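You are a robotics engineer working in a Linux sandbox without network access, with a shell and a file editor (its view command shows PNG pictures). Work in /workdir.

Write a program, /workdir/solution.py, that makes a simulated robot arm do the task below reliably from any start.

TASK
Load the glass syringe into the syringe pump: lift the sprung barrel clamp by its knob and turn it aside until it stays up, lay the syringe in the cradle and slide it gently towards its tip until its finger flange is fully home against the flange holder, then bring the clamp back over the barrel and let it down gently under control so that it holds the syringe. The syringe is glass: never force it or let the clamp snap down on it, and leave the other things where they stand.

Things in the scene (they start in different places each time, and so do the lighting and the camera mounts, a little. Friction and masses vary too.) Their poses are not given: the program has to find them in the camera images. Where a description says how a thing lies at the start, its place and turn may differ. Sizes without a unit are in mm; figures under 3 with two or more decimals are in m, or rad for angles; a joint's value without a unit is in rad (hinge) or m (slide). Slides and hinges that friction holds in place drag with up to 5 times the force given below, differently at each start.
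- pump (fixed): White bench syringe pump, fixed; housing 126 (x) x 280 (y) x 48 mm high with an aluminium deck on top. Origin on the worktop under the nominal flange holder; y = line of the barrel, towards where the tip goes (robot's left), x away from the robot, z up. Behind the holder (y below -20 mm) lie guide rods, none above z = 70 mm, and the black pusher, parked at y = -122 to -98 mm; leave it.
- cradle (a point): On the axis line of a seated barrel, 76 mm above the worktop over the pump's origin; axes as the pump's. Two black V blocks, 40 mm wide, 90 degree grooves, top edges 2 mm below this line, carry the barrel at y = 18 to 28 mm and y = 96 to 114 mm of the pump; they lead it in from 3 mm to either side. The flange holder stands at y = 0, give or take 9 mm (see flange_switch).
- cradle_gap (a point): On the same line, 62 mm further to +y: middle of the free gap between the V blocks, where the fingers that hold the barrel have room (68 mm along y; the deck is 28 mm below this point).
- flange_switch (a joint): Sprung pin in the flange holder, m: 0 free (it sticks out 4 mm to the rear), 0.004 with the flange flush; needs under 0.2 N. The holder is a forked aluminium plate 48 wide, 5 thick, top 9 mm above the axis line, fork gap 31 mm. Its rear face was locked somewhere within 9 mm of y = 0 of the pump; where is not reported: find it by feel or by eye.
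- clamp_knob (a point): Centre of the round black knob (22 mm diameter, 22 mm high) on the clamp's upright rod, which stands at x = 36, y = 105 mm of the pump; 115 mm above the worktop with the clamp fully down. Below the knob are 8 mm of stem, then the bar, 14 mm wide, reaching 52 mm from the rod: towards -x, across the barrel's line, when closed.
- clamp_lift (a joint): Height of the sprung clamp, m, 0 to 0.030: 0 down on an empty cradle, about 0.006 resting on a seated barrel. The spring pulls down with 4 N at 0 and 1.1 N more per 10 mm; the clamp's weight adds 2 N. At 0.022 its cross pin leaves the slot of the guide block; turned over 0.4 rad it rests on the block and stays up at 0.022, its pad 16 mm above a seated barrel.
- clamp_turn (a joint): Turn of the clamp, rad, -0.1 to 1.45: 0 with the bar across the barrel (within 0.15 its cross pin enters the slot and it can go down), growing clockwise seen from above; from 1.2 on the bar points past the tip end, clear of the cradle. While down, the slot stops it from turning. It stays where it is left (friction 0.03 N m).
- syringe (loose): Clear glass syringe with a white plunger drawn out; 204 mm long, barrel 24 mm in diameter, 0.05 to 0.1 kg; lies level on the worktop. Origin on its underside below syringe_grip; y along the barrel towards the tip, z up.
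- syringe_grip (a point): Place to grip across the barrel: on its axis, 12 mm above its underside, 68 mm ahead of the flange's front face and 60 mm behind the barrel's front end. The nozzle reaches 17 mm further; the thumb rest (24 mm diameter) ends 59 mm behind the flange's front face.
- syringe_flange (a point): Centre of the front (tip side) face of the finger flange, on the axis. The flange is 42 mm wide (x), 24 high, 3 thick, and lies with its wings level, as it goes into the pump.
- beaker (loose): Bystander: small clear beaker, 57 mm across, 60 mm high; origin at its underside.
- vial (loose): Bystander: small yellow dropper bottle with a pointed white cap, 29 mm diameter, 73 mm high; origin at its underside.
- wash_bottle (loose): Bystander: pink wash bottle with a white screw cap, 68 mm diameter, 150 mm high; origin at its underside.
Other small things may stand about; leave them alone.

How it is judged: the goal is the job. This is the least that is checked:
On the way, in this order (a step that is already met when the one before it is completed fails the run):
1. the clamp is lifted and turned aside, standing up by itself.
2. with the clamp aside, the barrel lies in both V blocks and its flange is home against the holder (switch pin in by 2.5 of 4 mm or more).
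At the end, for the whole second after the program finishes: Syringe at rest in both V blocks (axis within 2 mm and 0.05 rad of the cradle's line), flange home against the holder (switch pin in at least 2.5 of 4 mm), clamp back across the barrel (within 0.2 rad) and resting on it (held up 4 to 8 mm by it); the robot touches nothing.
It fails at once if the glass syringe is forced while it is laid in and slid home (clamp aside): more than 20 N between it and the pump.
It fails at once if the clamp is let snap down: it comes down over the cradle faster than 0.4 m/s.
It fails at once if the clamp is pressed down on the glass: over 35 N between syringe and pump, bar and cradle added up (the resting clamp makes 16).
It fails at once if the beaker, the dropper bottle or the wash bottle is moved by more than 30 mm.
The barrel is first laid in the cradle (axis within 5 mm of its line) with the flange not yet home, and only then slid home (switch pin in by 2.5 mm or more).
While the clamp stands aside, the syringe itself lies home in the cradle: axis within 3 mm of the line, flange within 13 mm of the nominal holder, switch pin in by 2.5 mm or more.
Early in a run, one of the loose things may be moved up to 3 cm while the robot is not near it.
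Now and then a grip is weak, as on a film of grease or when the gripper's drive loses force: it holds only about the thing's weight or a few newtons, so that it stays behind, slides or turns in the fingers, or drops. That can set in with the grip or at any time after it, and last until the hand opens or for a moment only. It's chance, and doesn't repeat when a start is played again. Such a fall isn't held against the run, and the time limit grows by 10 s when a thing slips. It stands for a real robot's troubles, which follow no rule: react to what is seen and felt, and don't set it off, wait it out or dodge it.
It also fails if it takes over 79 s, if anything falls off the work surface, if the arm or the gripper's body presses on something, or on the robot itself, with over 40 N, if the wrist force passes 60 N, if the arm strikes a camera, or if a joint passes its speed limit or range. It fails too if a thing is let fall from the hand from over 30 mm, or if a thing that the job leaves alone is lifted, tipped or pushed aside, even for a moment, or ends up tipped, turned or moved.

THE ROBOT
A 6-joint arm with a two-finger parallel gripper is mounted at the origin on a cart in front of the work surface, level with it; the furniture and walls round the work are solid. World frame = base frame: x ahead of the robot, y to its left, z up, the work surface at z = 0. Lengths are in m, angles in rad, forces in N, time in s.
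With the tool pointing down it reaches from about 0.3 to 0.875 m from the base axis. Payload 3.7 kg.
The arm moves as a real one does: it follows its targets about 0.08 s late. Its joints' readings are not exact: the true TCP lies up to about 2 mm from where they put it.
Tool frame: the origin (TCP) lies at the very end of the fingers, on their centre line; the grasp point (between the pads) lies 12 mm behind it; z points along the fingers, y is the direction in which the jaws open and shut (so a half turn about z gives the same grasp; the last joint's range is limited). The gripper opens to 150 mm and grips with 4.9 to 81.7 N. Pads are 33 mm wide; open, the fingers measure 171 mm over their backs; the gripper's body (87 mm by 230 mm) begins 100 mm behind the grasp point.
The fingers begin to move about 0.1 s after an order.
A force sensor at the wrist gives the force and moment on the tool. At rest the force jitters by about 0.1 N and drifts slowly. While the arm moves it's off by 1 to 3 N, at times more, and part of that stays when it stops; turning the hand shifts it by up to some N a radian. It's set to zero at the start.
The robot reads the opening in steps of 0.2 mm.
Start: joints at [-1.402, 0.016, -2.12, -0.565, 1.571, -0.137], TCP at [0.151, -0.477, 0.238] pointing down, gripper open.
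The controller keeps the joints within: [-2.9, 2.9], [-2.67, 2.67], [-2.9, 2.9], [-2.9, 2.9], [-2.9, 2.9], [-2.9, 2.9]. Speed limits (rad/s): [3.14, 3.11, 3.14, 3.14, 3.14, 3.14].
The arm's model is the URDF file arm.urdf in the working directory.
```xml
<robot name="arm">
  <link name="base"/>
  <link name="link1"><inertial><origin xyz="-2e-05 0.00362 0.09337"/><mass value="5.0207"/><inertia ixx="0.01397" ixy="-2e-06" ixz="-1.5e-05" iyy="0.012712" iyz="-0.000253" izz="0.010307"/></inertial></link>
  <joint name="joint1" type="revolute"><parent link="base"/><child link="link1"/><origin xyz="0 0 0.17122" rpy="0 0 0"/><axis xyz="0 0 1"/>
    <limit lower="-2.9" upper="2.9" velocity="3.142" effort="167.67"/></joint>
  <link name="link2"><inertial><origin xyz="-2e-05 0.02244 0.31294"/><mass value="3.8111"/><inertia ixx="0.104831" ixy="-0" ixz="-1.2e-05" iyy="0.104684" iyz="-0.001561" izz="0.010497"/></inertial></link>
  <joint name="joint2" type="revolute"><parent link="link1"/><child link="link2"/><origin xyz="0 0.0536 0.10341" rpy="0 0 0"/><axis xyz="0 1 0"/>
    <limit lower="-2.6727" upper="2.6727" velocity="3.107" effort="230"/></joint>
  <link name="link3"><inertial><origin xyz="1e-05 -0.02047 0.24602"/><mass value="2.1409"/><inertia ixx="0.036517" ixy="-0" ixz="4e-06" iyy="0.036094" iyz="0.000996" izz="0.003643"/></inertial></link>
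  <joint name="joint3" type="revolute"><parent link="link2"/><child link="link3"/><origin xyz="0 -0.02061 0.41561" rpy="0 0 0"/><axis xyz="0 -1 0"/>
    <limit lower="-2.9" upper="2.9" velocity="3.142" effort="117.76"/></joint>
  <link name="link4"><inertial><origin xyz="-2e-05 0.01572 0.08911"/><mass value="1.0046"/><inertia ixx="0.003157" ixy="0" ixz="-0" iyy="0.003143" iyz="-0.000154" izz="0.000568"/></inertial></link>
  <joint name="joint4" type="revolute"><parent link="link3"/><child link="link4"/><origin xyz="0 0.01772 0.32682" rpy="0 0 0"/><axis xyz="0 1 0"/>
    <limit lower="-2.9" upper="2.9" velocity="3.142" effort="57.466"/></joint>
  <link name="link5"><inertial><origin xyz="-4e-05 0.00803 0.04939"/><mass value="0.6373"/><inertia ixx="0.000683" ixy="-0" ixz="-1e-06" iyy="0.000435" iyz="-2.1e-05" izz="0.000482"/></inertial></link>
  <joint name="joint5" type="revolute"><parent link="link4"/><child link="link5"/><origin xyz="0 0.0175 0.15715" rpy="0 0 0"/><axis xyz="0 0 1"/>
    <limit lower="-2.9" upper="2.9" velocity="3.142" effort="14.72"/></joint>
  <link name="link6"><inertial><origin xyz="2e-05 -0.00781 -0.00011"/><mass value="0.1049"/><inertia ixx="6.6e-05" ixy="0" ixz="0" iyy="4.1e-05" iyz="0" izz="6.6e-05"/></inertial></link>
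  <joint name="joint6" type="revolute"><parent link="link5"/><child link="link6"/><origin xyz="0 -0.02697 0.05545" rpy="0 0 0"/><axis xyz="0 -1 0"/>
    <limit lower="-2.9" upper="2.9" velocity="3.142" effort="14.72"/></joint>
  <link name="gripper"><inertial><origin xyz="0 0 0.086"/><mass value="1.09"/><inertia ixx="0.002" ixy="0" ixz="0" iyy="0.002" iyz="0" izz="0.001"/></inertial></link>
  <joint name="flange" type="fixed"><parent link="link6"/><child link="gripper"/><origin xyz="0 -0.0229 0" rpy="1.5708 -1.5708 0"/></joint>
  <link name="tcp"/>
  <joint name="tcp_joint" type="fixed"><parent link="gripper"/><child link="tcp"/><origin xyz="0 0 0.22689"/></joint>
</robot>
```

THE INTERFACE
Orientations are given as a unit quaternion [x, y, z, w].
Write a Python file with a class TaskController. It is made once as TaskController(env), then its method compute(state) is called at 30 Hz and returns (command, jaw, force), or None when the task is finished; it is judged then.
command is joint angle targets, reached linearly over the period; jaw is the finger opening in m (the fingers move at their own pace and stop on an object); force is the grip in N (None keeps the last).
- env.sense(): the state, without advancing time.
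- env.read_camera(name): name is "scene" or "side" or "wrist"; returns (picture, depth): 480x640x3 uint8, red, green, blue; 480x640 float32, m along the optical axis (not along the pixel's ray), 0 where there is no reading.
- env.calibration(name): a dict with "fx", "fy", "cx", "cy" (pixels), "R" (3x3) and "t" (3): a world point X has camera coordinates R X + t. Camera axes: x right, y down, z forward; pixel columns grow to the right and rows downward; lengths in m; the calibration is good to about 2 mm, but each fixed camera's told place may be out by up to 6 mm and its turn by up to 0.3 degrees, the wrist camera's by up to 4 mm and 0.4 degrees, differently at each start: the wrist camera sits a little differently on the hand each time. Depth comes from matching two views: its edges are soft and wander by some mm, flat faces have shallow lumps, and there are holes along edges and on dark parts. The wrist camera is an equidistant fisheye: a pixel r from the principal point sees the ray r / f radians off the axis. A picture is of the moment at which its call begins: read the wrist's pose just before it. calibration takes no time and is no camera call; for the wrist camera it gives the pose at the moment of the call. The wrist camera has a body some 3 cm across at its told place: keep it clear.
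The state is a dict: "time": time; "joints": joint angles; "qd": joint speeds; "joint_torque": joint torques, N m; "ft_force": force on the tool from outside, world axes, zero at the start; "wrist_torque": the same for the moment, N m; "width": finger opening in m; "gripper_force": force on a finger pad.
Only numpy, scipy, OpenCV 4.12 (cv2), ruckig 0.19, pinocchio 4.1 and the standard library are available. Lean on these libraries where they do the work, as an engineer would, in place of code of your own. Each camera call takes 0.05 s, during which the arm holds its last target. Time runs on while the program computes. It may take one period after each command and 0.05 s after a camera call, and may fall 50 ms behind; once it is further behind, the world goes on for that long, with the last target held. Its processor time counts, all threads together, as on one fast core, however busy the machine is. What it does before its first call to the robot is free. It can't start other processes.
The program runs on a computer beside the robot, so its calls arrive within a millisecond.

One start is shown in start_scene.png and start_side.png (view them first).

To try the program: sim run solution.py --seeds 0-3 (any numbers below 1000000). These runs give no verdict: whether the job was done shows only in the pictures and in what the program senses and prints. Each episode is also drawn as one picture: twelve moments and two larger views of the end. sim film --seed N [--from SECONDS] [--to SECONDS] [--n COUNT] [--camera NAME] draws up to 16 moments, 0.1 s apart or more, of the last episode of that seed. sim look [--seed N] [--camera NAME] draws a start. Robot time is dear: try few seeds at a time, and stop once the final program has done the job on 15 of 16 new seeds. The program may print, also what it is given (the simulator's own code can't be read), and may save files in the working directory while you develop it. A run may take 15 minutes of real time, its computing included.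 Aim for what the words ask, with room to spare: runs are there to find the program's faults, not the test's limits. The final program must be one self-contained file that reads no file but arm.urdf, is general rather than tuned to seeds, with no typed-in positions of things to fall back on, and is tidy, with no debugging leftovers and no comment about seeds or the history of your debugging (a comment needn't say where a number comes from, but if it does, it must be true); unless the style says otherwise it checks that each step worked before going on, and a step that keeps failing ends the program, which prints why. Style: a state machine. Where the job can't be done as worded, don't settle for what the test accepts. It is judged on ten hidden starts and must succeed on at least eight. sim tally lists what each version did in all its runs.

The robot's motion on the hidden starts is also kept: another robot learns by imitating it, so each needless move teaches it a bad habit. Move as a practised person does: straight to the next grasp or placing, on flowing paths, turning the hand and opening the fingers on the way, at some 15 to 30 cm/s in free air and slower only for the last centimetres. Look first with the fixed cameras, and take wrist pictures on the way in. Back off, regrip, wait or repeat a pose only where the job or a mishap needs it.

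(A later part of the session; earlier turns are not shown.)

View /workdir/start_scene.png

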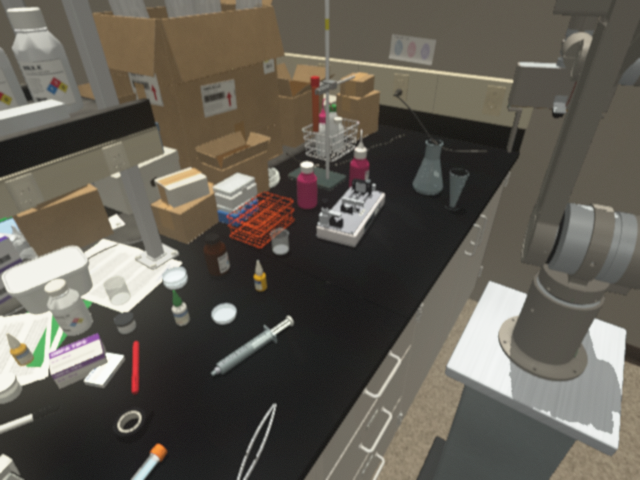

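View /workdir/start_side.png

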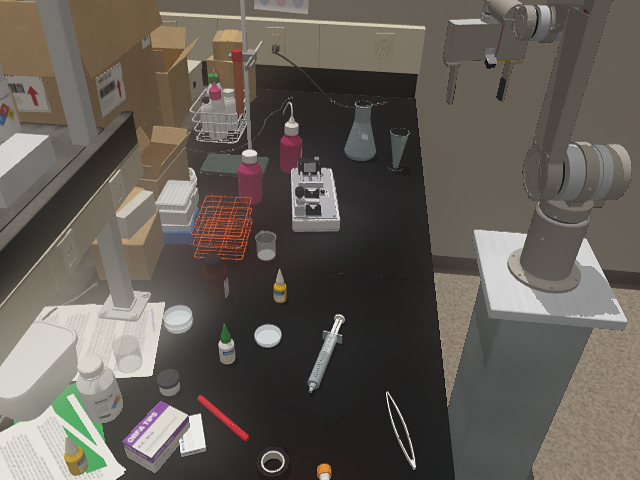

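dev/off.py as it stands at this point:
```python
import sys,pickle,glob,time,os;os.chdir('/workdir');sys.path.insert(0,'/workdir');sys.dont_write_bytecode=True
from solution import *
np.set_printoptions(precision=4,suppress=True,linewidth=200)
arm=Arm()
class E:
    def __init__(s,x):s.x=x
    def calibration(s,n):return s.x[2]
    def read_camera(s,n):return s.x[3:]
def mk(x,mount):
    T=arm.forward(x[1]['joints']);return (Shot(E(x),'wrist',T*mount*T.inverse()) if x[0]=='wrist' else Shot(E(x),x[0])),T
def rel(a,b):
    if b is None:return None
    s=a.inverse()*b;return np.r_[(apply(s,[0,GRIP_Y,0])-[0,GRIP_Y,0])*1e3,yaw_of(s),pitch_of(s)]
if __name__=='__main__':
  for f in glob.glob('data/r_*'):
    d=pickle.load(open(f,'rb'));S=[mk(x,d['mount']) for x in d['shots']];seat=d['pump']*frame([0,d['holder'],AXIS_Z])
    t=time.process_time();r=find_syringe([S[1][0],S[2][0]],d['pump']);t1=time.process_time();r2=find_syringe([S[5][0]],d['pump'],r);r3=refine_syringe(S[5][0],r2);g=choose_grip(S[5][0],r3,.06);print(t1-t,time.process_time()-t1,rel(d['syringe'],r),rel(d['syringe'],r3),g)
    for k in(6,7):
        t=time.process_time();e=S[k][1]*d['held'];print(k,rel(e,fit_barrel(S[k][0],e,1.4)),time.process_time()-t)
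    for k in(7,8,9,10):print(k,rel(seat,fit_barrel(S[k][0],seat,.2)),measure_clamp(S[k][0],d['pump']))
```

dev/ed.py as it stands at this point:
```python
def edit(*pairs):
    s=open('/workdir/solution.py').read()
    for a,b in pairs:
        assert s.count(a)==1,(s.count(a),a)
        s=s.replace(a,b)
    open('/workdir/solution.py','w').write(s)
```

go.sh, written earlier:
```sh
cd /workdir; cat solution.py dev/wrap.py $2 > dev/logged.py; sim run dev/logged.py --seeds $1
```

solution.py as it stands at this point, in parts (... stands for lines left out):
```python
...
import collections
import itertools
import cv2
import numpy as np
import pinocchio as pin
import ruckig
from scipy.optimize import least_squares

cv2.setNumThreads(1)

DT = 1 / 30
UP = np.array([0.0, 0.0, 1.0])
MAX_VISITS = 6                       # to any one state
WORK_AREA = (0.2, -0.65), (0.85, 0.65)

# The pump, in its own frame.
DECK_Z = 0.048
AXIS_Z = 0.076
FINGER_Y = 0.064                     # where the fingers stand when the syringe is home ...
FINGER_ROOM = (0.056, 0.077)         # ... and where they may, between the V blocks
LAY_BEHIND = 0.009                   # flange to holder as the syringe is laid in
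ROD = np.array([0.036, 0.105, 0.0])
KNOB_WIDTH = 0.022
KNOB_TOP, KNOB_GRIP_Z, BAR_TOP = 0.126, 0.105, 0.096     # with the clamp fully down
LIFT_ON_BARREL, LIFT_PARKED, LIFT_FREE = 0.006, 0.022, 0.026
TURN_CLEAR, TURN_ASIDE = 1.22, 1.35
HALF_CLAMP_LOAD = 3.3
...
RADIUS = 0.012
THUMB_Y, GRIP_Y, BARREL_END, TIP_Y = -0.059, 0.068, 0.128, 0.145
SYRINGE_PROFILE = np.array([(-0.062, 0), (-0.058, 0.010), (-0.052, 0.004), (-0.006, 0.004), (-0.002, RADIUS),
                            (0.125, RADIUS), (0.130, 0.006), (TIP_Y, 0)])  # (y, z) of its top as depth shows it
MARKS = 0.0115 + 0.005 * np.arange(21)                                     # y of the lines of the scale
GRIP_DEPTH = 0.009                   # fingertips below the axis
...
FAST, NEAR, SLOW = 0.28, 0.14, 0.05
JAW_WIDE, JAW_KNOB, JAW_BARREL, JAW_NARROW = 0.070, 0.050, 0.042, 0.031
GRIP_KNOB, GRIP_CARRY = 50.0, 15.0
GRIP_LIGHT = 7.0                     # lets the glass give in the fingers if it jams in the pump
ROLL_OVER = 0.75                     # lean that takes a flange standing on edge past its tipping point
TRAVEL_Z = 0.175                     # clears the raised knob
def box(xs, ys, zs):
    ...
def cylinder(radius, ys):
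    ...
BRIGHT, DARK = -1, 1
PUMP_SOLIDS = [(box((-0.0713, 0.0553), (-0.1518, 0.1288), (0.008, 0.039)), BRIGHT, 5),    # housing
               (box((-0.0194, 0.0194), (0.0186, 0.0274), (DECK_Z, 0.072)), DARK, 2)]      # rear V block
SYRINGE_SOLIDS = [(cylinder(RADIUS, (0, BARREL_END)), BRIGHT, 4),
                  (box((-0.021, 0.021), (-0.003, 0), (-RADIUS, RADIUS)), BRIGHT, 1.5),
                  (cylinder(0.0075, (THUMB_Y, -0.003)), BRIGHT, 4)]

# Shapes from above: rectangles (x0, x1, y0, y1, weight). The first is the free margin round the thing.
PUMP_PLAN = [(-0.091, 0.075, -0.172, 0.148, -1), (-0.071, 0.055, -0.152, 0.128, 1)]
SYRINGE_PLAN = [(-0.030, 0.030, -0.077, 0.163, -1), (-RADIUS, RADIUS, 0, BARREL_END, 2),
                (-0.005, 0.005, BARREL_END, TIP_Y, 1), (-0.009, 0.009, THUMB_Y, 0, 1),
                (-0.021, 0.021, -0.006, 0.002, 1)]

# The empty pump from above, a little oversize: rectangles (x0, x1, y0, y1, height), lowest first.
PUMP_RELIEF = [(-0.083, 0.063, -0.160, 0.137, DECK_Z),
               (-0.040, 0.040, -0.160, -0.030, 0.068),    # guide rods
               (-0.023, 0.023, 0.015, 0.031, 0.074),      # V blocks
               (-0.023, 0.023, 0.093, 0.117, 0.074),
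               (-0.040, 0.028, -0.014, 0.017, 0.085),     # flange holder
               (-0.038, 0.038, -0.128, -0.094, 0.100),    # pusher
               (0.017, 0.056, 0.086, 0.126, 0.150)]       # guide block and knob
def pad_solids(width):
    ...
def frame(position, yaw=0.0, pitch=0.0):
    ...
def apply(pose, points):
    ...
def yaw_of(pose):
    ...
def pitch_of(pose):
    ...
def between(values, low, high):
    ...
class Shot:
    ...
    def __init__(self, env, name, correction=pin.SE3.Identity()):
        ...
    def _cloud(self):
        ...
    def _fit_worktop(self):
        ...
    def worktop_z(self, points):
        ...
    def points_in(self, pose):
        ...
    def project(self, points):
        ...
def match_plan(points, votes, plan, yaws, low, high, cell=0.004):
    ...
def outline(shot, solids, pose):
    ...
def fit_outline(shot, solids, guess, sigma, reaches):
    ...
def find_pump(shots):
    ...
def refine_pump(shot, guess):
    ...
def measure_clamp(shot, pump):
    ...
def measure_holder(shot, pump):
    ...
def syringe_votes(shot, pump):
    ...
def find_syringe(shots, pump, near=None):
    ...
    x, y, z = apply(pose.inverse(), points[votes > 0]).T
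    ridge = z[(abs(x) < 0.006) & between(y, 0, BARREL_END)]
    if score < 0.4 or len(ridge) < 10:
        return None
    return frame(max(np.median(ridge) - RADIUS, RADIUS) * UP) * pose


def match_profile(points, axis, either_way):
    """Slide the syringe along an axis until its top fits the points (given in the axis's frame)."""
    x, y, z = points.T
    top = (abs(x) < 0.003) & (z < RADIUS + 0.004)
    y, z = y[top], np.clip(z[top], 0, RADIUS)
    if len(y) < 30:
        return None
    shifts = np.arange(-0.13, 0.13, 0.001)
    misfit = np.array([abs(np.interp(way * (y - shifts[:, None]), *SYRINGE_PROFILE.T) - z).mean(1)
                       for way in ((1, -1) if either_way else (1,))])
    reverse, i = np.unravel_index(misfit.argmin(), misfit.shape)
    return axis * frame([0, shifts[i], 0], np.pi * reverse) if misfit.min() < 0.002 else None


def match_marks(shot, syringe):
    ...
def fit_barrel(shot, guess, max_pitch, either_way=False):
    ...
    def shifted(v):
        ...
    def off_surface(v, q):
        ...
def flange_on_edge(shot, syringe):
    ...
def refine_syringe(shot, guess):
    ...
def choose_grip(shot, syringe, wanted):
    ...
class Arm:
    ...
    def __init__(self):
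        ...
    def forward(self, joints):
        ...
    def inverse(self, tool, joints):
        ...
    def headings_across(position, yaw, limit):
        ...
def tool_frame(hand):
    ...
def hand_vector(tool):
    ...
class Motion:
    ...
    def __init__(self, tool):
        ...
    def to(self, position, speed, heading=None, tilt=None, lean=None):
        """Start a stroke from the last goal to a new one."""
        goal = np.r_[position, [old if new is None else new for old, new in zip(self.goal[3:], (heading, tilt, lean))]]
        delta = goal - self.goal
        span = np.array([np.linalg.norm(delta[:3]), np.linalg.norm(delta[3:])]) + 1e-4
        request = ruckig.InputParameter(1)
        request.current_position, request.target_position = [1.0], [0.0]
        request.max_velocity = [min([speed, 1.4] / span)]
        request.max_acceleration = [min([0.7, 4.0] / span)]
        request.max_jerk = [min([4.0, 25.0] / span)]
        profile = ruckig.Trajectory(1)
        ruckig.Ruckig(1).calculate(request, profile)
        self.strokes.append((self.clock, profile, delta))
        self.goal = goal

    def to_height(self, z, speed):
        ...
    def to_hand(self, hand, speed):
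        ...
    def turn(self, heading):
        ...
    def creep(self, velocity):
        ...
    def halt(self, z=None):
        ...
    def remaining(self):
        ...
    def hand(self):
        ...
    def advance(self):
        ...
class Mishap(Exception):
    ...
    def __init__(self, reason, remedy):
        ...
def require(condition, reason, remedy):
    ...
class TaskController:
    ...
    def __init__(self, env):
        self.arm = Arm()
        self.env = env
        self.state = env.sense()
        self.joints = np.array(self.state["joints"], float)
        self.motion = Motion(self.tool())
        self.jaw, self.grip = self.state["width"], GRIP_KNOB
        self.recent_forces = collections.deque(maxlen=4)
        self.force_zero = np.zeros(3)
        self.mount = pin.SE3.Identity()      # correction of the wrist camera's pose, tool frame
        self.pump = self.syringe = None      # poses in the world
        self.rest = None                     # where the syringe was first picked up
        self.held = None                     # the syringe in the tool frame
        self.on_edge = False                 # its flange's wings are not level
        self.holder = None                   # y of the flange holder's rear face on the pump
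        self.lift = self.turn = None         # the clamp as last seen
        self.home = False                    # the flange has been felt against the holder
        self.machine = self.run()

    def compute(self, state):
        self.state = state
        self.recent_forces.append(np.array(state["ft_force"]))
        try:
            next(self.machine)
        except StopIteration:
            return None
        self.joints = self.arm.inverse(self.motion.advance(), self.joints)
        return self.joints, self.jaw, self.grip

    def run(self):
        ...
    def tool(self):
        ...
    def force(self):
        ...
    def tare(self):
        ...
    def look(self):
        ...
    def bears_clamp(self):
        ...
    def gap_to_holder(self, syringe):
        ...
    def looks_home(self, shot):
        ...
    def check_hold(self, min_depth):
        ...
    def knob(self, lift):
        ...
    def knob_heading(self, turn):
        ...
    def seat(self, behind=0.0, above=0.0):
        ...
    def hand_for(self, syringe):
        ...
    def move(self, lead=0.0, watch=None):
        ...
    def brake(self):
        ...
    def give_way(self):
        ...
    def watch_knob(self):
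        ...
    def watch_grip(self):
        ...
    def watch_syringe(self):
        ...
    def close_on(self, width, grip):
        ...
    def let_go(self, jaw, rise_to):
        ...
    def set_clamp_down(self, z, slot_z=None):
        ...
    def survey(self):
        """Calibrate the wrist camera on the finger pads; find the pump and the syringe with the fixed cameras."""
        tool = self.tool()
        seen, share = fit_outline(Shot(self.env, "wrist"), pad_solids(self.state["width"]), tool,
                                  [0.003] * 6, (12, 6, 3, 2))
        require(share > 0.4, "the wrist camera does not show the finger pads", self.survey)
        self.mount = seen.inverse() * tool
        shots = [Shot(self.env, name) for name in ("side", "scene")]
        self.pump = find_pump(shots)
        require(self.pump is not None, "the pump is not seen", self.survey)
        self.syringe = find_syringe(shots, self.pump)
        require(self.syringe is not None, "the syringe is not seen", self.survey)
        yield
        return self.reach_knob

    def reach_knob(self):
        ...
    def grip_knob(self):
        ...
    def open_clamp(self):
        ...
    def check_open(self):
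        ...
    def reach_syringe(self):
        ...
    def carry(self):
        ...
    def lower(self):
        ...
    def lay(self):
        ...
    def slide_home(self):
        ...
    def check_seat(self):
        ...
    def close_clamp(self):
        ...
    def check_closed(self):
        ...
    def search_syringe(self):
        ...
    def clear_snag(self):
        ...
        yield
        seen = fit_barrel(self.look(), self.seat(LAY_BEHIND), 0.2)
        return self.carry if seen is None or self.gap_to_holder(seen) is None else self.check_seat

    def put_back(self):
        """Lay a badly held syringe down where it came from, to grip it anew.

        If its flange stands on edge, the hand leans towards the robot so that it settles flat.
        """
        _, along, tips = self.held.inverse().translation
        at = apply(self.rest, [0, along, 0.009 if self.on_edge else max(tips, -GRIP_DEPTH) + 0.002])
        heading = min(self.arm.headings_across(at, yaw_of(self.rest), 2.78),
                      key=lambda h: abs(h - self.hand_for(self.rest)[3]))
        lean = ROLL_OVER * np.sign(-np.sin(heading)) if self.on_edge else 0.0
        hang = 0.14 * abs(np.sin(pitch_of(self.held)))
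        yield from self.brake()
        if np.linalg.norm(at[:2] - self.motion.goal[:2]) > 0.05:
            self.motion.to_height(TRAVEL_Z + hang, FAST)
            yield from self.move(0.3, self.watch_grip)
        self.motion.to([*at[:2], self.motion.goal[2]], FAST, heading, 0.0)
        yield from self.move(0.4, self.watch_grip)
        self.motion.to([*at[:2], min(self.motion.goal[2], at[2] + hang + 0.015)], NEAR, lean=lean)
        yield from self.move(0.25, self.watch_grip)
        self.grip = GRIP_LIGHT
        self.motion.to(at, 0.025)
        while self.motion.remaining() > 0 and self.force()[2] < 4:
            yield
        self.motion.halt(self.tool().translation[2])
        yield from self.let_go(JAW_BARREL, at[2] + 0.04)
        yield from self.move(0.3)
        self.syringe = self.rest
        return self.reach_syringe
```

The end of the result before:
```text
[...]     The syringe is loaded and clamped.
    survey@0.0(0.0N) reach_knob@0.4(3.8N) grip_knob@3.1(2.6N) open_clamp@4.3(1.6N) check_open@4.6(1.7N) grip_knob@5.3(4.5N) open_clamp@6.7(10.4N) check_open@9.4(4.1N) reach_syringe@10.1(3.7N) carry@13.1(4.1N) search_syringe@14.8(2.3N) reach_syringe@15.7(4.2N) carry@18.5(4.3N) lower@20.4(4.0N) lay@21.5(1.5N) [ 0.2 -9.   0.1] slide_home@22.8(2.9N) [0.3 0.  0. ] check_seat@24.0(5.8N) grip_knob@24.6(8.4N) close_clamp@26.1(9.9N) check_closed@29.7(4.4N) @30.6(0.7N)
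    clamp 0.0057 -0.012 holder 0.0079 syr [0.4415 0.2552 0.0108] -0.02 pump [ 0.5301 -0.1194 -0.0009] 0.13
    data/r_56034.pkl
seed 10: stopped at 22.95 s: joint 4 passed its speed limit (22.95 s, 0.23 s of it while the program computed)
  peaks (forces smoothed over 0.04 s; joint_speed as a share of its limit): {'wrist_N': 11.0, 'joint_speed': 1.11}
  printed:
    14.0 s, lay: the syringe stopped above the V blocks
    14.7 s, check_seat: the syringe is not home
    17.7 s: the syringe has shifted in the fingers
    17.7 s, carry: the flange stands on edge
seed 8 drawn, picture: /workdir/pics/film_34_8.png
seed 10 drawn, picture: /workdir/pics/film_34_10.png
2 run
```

```bash
cd /workdir/dev; cat > t9.py <<'E'
from off import *
for x,y in((.33,.15),(.33,.33),(.43,.15),(.45,.25),(.53,.16),(.56,.35)):
  for L in(.75,-.75):
    q=np.array([-1.402,.016,-2.12,-.565,1.571,-.137]);h=hand_vector(arm.forward(q))
    for g in([.5,0,.2,-1.57,0,0],[x,y,.02,-1.57,0,0],[x,y,.02,-1.57,0,L]):
        m=0
        for u in np.linspace(0,1,61):
            q2=arm.inverse(tool_frame(h+u*(g-h)),q);m=max(m,abs(q2-q).max());q=q2
        h=np.array(g)
    T=arm.forward(q);print(x,y,L,q.round(2),'rate %.1f'%(m*60/.75),T.rotation[:,2].round(2),[arm.data.oMi[i].translation.round(2) for i in(3,4,6)])
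E
python t9.py; cd ..; sim film --seed 10 --from 19 --to 23 --n 12 --camera side
```

```text
0.33 0.15 0.75 [ 0.48  2.11 -2.68 -3.91  1.25  1.93] rate 7.1 [ 0.68  0.   -0.73] [array([0.3 , 0.19, 0.06]), array([0.  , 0.06, 0.09]), array([0.16, 0.15, 0.2 ])]
0.33 0.15 -0.75 [ 0.16  0.5  -2.06 -0.24  1.68  1.68] rate 4.1 [-0.68 -0.   -0.73] [array([0.19, 0.06, 0.64]), array([0.37, 0.11, 0.37]), array([0.5 , 0.15, 0.2 ])]
0.33 0.33 0.75 [ 0.97  1.42 -2.58 -2.91  0.97  2.39] rate 2.2 [ 0.68  0.   -0.73] [array([0.2 , 0.36, 0.34]), array([0.05, 0.16, 0.12]), array([0.16, 0.33, 0.2 ])]
0.33 0.33 -0.75 [ 0.46  0.62 -1.84 -0.19  1.87  1.91] rate 2.1 [-0.68 -0.   -0.73] [array([0.2 , 0.14, 0.61]), array([0.38, 0.24, 0.36]), array([0.5 , 0.33, 0.2 ])]
0.43 0.15 0.75 [ 0.31  1.7  -2.57 -3.43  1.36  1.8 ] rate 3.3 [ 0.68  0.   -0.73] [array([0.38, 0.16, 0.22]), array([0.1 , 0.08, 0.08]), array([0.26, 0.15, 0.2 ])]
0.43 0.15 -0.75 [ 0.13  0.65 -1.73 -0.07  1.66  1.67] rate 2.7 [-0.68 -0.   -0.73] [array([0.25, 0.07, 0.6 ]), array([0.47, 0.11, 0.37]), array([0.6 , 0.15, 0.2 ])]
0.45 0.25 0.75 [ 0.57  1.44 -2.46 -2.99  1.19  2.01] rate 2.5 [ 0.68  0.   -0.73] [array([0.33, 0.25, 0.33]), array([0.13, 0.14, 0.09]), array([0.28, 0.25, 0.2 ])]
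0.45 0.25 -0.75 [ 0.27  0.74 -1.56  0.    1.76  1.77] rate 2.2 [-0.68 -0.   -0.73] [array([0.26, 0.11, 0.58]), array([0.49, 0.19, 0.36]), array([0.62, 0.25, 0.2 ])]
0.53 0.16 0.75 [ 0.26  1.41 -2.38 -2.95  1.4   1.76] rate 2.5 [ 0.68  0.   -0.73] [array([0.39, 0.14, 0.34]), array([0.19, 0.1 , 0.08]), array([0.36, 0.16, 0.2 ])]
0.53 0.16 -0.75 [ 0.13  0.84 -1.34  0.14  1.66  1.66] rate 2.2 [-0.68 -0.   -0.73] [array([0.3 , 0.07, 0.55]), array([0.57, 0.12, 0.37]), array([0.7 , 0.16, 0.2 ])]
0.56 0.35 0.75 [ 0.62  1.22 -2.09 -2.39  1.16  2.05] rate 1.9 [ 0.68  0.   -0.73] [array([0.3 , 0.25, 0.42]), array([0.24, 0.24, 0.09]), array([0.39, 0.35, 0.2 ])]
0.56 0.35 -0.75 [ 0.35  1.05 -0.9   0.34  1.81  1.83] rate 2.0 [-0.68 -0.   -0.73] [array([0.33, 0.16, 0.48]), array([0.6 , 0.28, 0.36]), array([0.73, 0.35, 0.2 ])]
picture: /workdir/pics/part_0_10.png
```

```bash
cd /workdir/dev; python - <<'E'
from ed import edit
edit(('''        If its flange stands on edge, the hand leans towards the robot so that it settles flat.
        """
''','''        One with its flange on edge goes to a clear spot, where the hand leans outwards so that it settles flat.
        """
        place = self.rest
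        if self.on_edge:
            near = place.translation[:2]
            spot, _ = match_plan(*self.free_worktop, LEAN_PLAN, [0.0], near - 0.3, near + 0.3, cell=0.01)
            place = frame(place.translation * UP) * spot
'''),
("at = apply(self.rest, [0, along, 0.009","at = apply(place, [0, along, 0.009"),
('''yaw_of(self.rest), 2.78),
                      key=lambda h: abs(h - self.hand_for(self.rest)[3]))''','''yaw_of(place), 2.78), key=lambda h: abs(h - self.hand_for(place)[3]))'''),
("np.sign(-np.sin(heading))","np.sign(np.sin(heading))"),
("\n# The empty pump from above","LEAN_PLAN = [(-0.06, 0.23, -0.08, 0.165, 0.1), (-0.06, 0.06, -0.08, 0.165, 1),\n             (-0.06, 0.23, 0.0, 0.13, 1)]    # room for the syringe with the hand leaning out from it\n\n# The empty pump from above"),
("The first is the free margin round the thing.","The first encloses the others."),
("def match_profile(",'''def free_worktop(shots, syringe):
    """Points, with votes for bare worktop and strongly against anything on it but the syringe."""
    points, height = np.vstack([s.points for s in shots]), np.concatenate([s.height for s in shots])
    x, y, _ = apply(syringe.inverse(), points).T
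    on_syringe = (abs(x) < 0.035) & between(y, THUMB_Y - 0.02, TIP_Y + 0.02)
    return points, np.where((height > 0.014) & ~on_syringe, -20.0, 1.0)


def match_profile('''),
("self.survey)\n        yield\n","self.survey)\n        self.free_worktop = free_worktop(shots, self.syringe)\n        yield\n"),
("        self.rest = None  ","        self.free_worktop = None             # as surveyed\n        self.rest = None  "),
("np.linalg.norm(delta[3:])]) + 1e-4","abs(delta[3]), np.linalg.norm(delta[4:])]) + 1e-4"),
("[speed, 1.4]","[speed, 1.4, 0.55]"),("[0.7, 4.0]","[0.7, 4.0, 2.0]"),("[4.0, 25.0]","[4.0, 25.0, 12.0]"),
("        self.joints = self.arm.inverse(self.motion.advance(), self.joints)\n","        change = self.arm.inverse(self.motion.advance(), self.joints) - self.joints\n        self.joints = self.joints + change / max(1.0, abs(change).max() / (MAX_JOINT_SPEED * DT))\n"),
("WORK_AREA =","MAX_JOINT_SPEED = 2.2\nWORK_AREA ="))
E
cat > t9.py <<'E'
from off import *
for f in glob.glob('data/r_*'):
    d=pickle.load(open(f,'rb'));S=[mk(x,d['mount'])[0] for x in d['shots'][1:3]];r=find_syringe(S,d['pump']);n=r.translation[:2]
    p,s=match_plan(*free_worktop(S,r),LEAN_PLAN,[0.],n-.3,n+.3,cell=.01);print(n,p.translation,s)
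E
python t9.py; cd ..;  bash dev/go.sh 10 dev/inj.py
```

```text
[0.5189 0.1617] [0.3189 0.1342 0.    ] 0.9981529116630554
[0.4303 0.179 ] [0.3203 0.1615 0.    ] 0.9999999403953552
[0.387  0.2714] [0.317  0.1639 0.    ] 0.9999999403953552
[0.5223 0.175 ] [0.3223 0.0175 0.    ] 0.9999999403953552
[0.5089 0.2999] [0.3189 0.1724 0.    ] 0.9999999403953552
[0.5679 0.246 ] [0.3279 0.0885 0.    ] 0.9999999403953552
[0.428 0.239] [0.328  0.1015 0.    ] 0.9999999403953552
[0.5463 0.347 ] [0.3263 0.1295 0.    ] 0.9999999403953552
seed 10: stopped at 27.57 s: the force at the wrist passed 60 N (27.57 s, 0.42 s of it while the program computed)
  peaks (forces smoothed over 0.04 s; joint_speed as a share of its limit): {'wrist_N': 60.7, 'joint_speed': 0.58}
  printed:
    14.1 s, lay: the syringe stopped above the V blocks
    14.8 s, check_seat: the syringe is not home
    17.7 s, carry: the flange stands on edge
    23.8 s, reach_syringe: the syringe is not where it was seen
seed 10 drawn, picture: /workdir/pics/film_35_10.png
1 run
```

```bash
cd /workdir; sim film --seed 10 --from 20 --to 27.5 --n 16 --camera side
```

View /workdir/pics/film_35_10.png

```text
picture: /workdir/pics/part_1_10.png
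```

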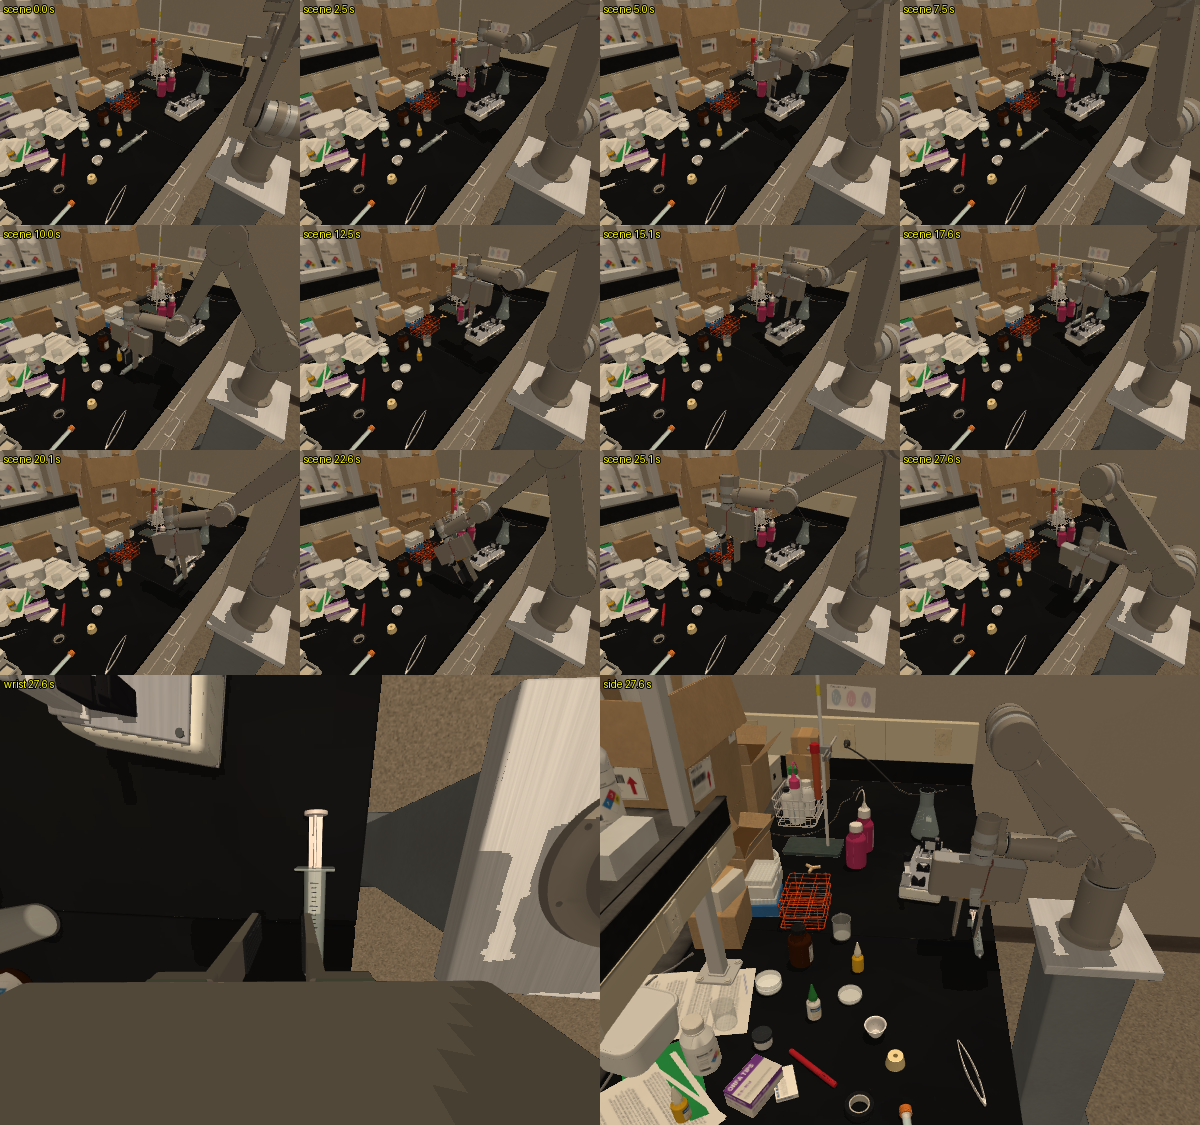

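```bash
cd /workdir; sim film --seed 10 --from 27.0 --to 27.57 --n 6 --camera side; cd dev; cat > t10.py <<'E'
from off import *
for x,y,z in((.40,.1,.17),(.37,.09,.15),(.35,.08,.14),(.32,.08,.137),(.32,.08,.003),(.39,0,.175),(.39,0,.07),(.41,-.13,.175),(.35,.21,.175),(.35,.21,0)):
    q=np.array([-1.402,.016,-2.12,-.565,1.571,-.137]);h=hand_vector(arm.forward(q))
    for g in([.5,0,.2,-1.57,0,0],[x,y,z,-1.57,0,0]):
        for u in np.linspace(0,1,61):q=arm.inverse(tool_frame(h+u*(g-h)),q)
        h=np.array(g)
    T=arm.forward(q);print(x,y,z,q.round(2),[arm.data.oMi[i].translation.round(2) for i in(3,4,6)])
for f in glob.glob('data/r_*'):
    d=pickle.load(open(f,'rb'));l=min(d['log'],key=lambda l:l[1]['joints'][2]);print(l[0],l[3],l[1]['joints'])
E
python t10.py
```

View /workdir/pics/part_2_10.png

```text
picture: /workdir/pics/part_2_10.png
0.4 0.1 0.17 [ 0.08 -0.06 -2.47 -0.84  1.57  1.65] [array([-0.03,  0.03,  0.69]), array([0.19, 0.07, 0.45]), array([0.4 , 0.1 , 0.42])]
0.37 0.09 0.15 [ 0.06 -0.08 -2.58 -0.93  1.57  1.63] [array([-0.03,  0.03,  0.69]), array([0.16, 0.06, 0.43]), array([0.37, 0.09, 0.4 ])]
0.35 0.08 0.14 [ 0.03 -0.1  -2.65 -0.98  1.57  1.6 ] [array([-0.04,  0.03,  0.69]), array([0.14, 0.06, 0.42]), array([0.35, 0.08, 0.39])]
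0.32 0.08 0.137 [ 0.04 -0.18 -2.72 -0.97  1.57  1.61] [array([-0.08,  0.03,  0.68]), array([0.11, 0.05, 0.41]), array([0.32, 0.08, 0.39])]
0.32 0.08 0.003 [ 0.04  0.97 -2.96 -2.37  1.57  1.61] [array([0.34, 0.05, 0.51]), array([0.11, 0.05, 0.28]), array([0.32, 0.08, 0.25])]
0.39 0 0.175 [-0.18 -0.14 -2.51 -0.8   1.57  1.39] [array([-0.05,  0.04,  0.69]), array([0.18, 0.02, 0.45]), array([0.39, 0.  , 0.42])]
0.39 0 0.07 [-0.18  0.31 -2.69 -1.43  1.57  1.39] [array([0.13, 0.01, 0.67]), array([0.18, 0.02, 0.35]), array([0.39, 0.  , 0.32])]
0.41 -0.13 0.175 [-0.47 -0.03 -2.42 -0.82  1.57  1.1 ] [array([0.  , 0.03, 0.69]), array([ 0.21, -0.05,  0.45]), array([ 0.41, -0.13,  0.42])]
0.35 0.21 0.175 [ 0.37 -0.08 -2.47 -0.81  1.57  1.94] [array([-0.04,  0.02,  0.69]), array([0.16, 0.12, 0.45]), array([0.35, 0.21, 0.42])]
0.35 0.21 0 [ 0.37  0.69 -2.68 -1.8   1.57  1.94] [array([0.23, 0.13, 0.59]), array([0.16, 0.12, 0.28]), array([0.35, 0.21, 0.25])]
slide_home [ 0.4851 -0.0487  0.0674] [-0.2388  0.4172 -2.4083 -1.2555  1.5678  1.5323]
reach_syringe [0.4343 0.2415 0.0914] [ 0.3696  0.351  -2.361  -1.1432  1.571   1.9754]
reach_syringe [0.3524 0.3419 0.0772] [ 0.6309  0.388  -2.3891 -1.206   1.5709  1.7441]
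check_seat [ 0.4809 -0.1617  0.066 ] [-0.4599  0.4435 -2.3482 -1.22    1.5719  1.2646]
reach_syringe [0.4871 0.0023 0.0678] [-0.1359  0.4146 -2.4086 -1.2523  1.5708  1.5406]
check_seat [ 0.436  -0.0805  0.0683] [-0.3378  0.3657 -2.5381 -1.3324  1.5718  1.3756]
reach_knob [ 0.3389 -0.2548  0.2232] [-0.8061 -0.1532 -2.328  -0.6051  1.5706 -0.0904]
reach_knob [ 0.3237 -0.3318  0.2267] [-0.9453 -0.0548 -2.232  -0.6067  1.5706 -0.1178]
```

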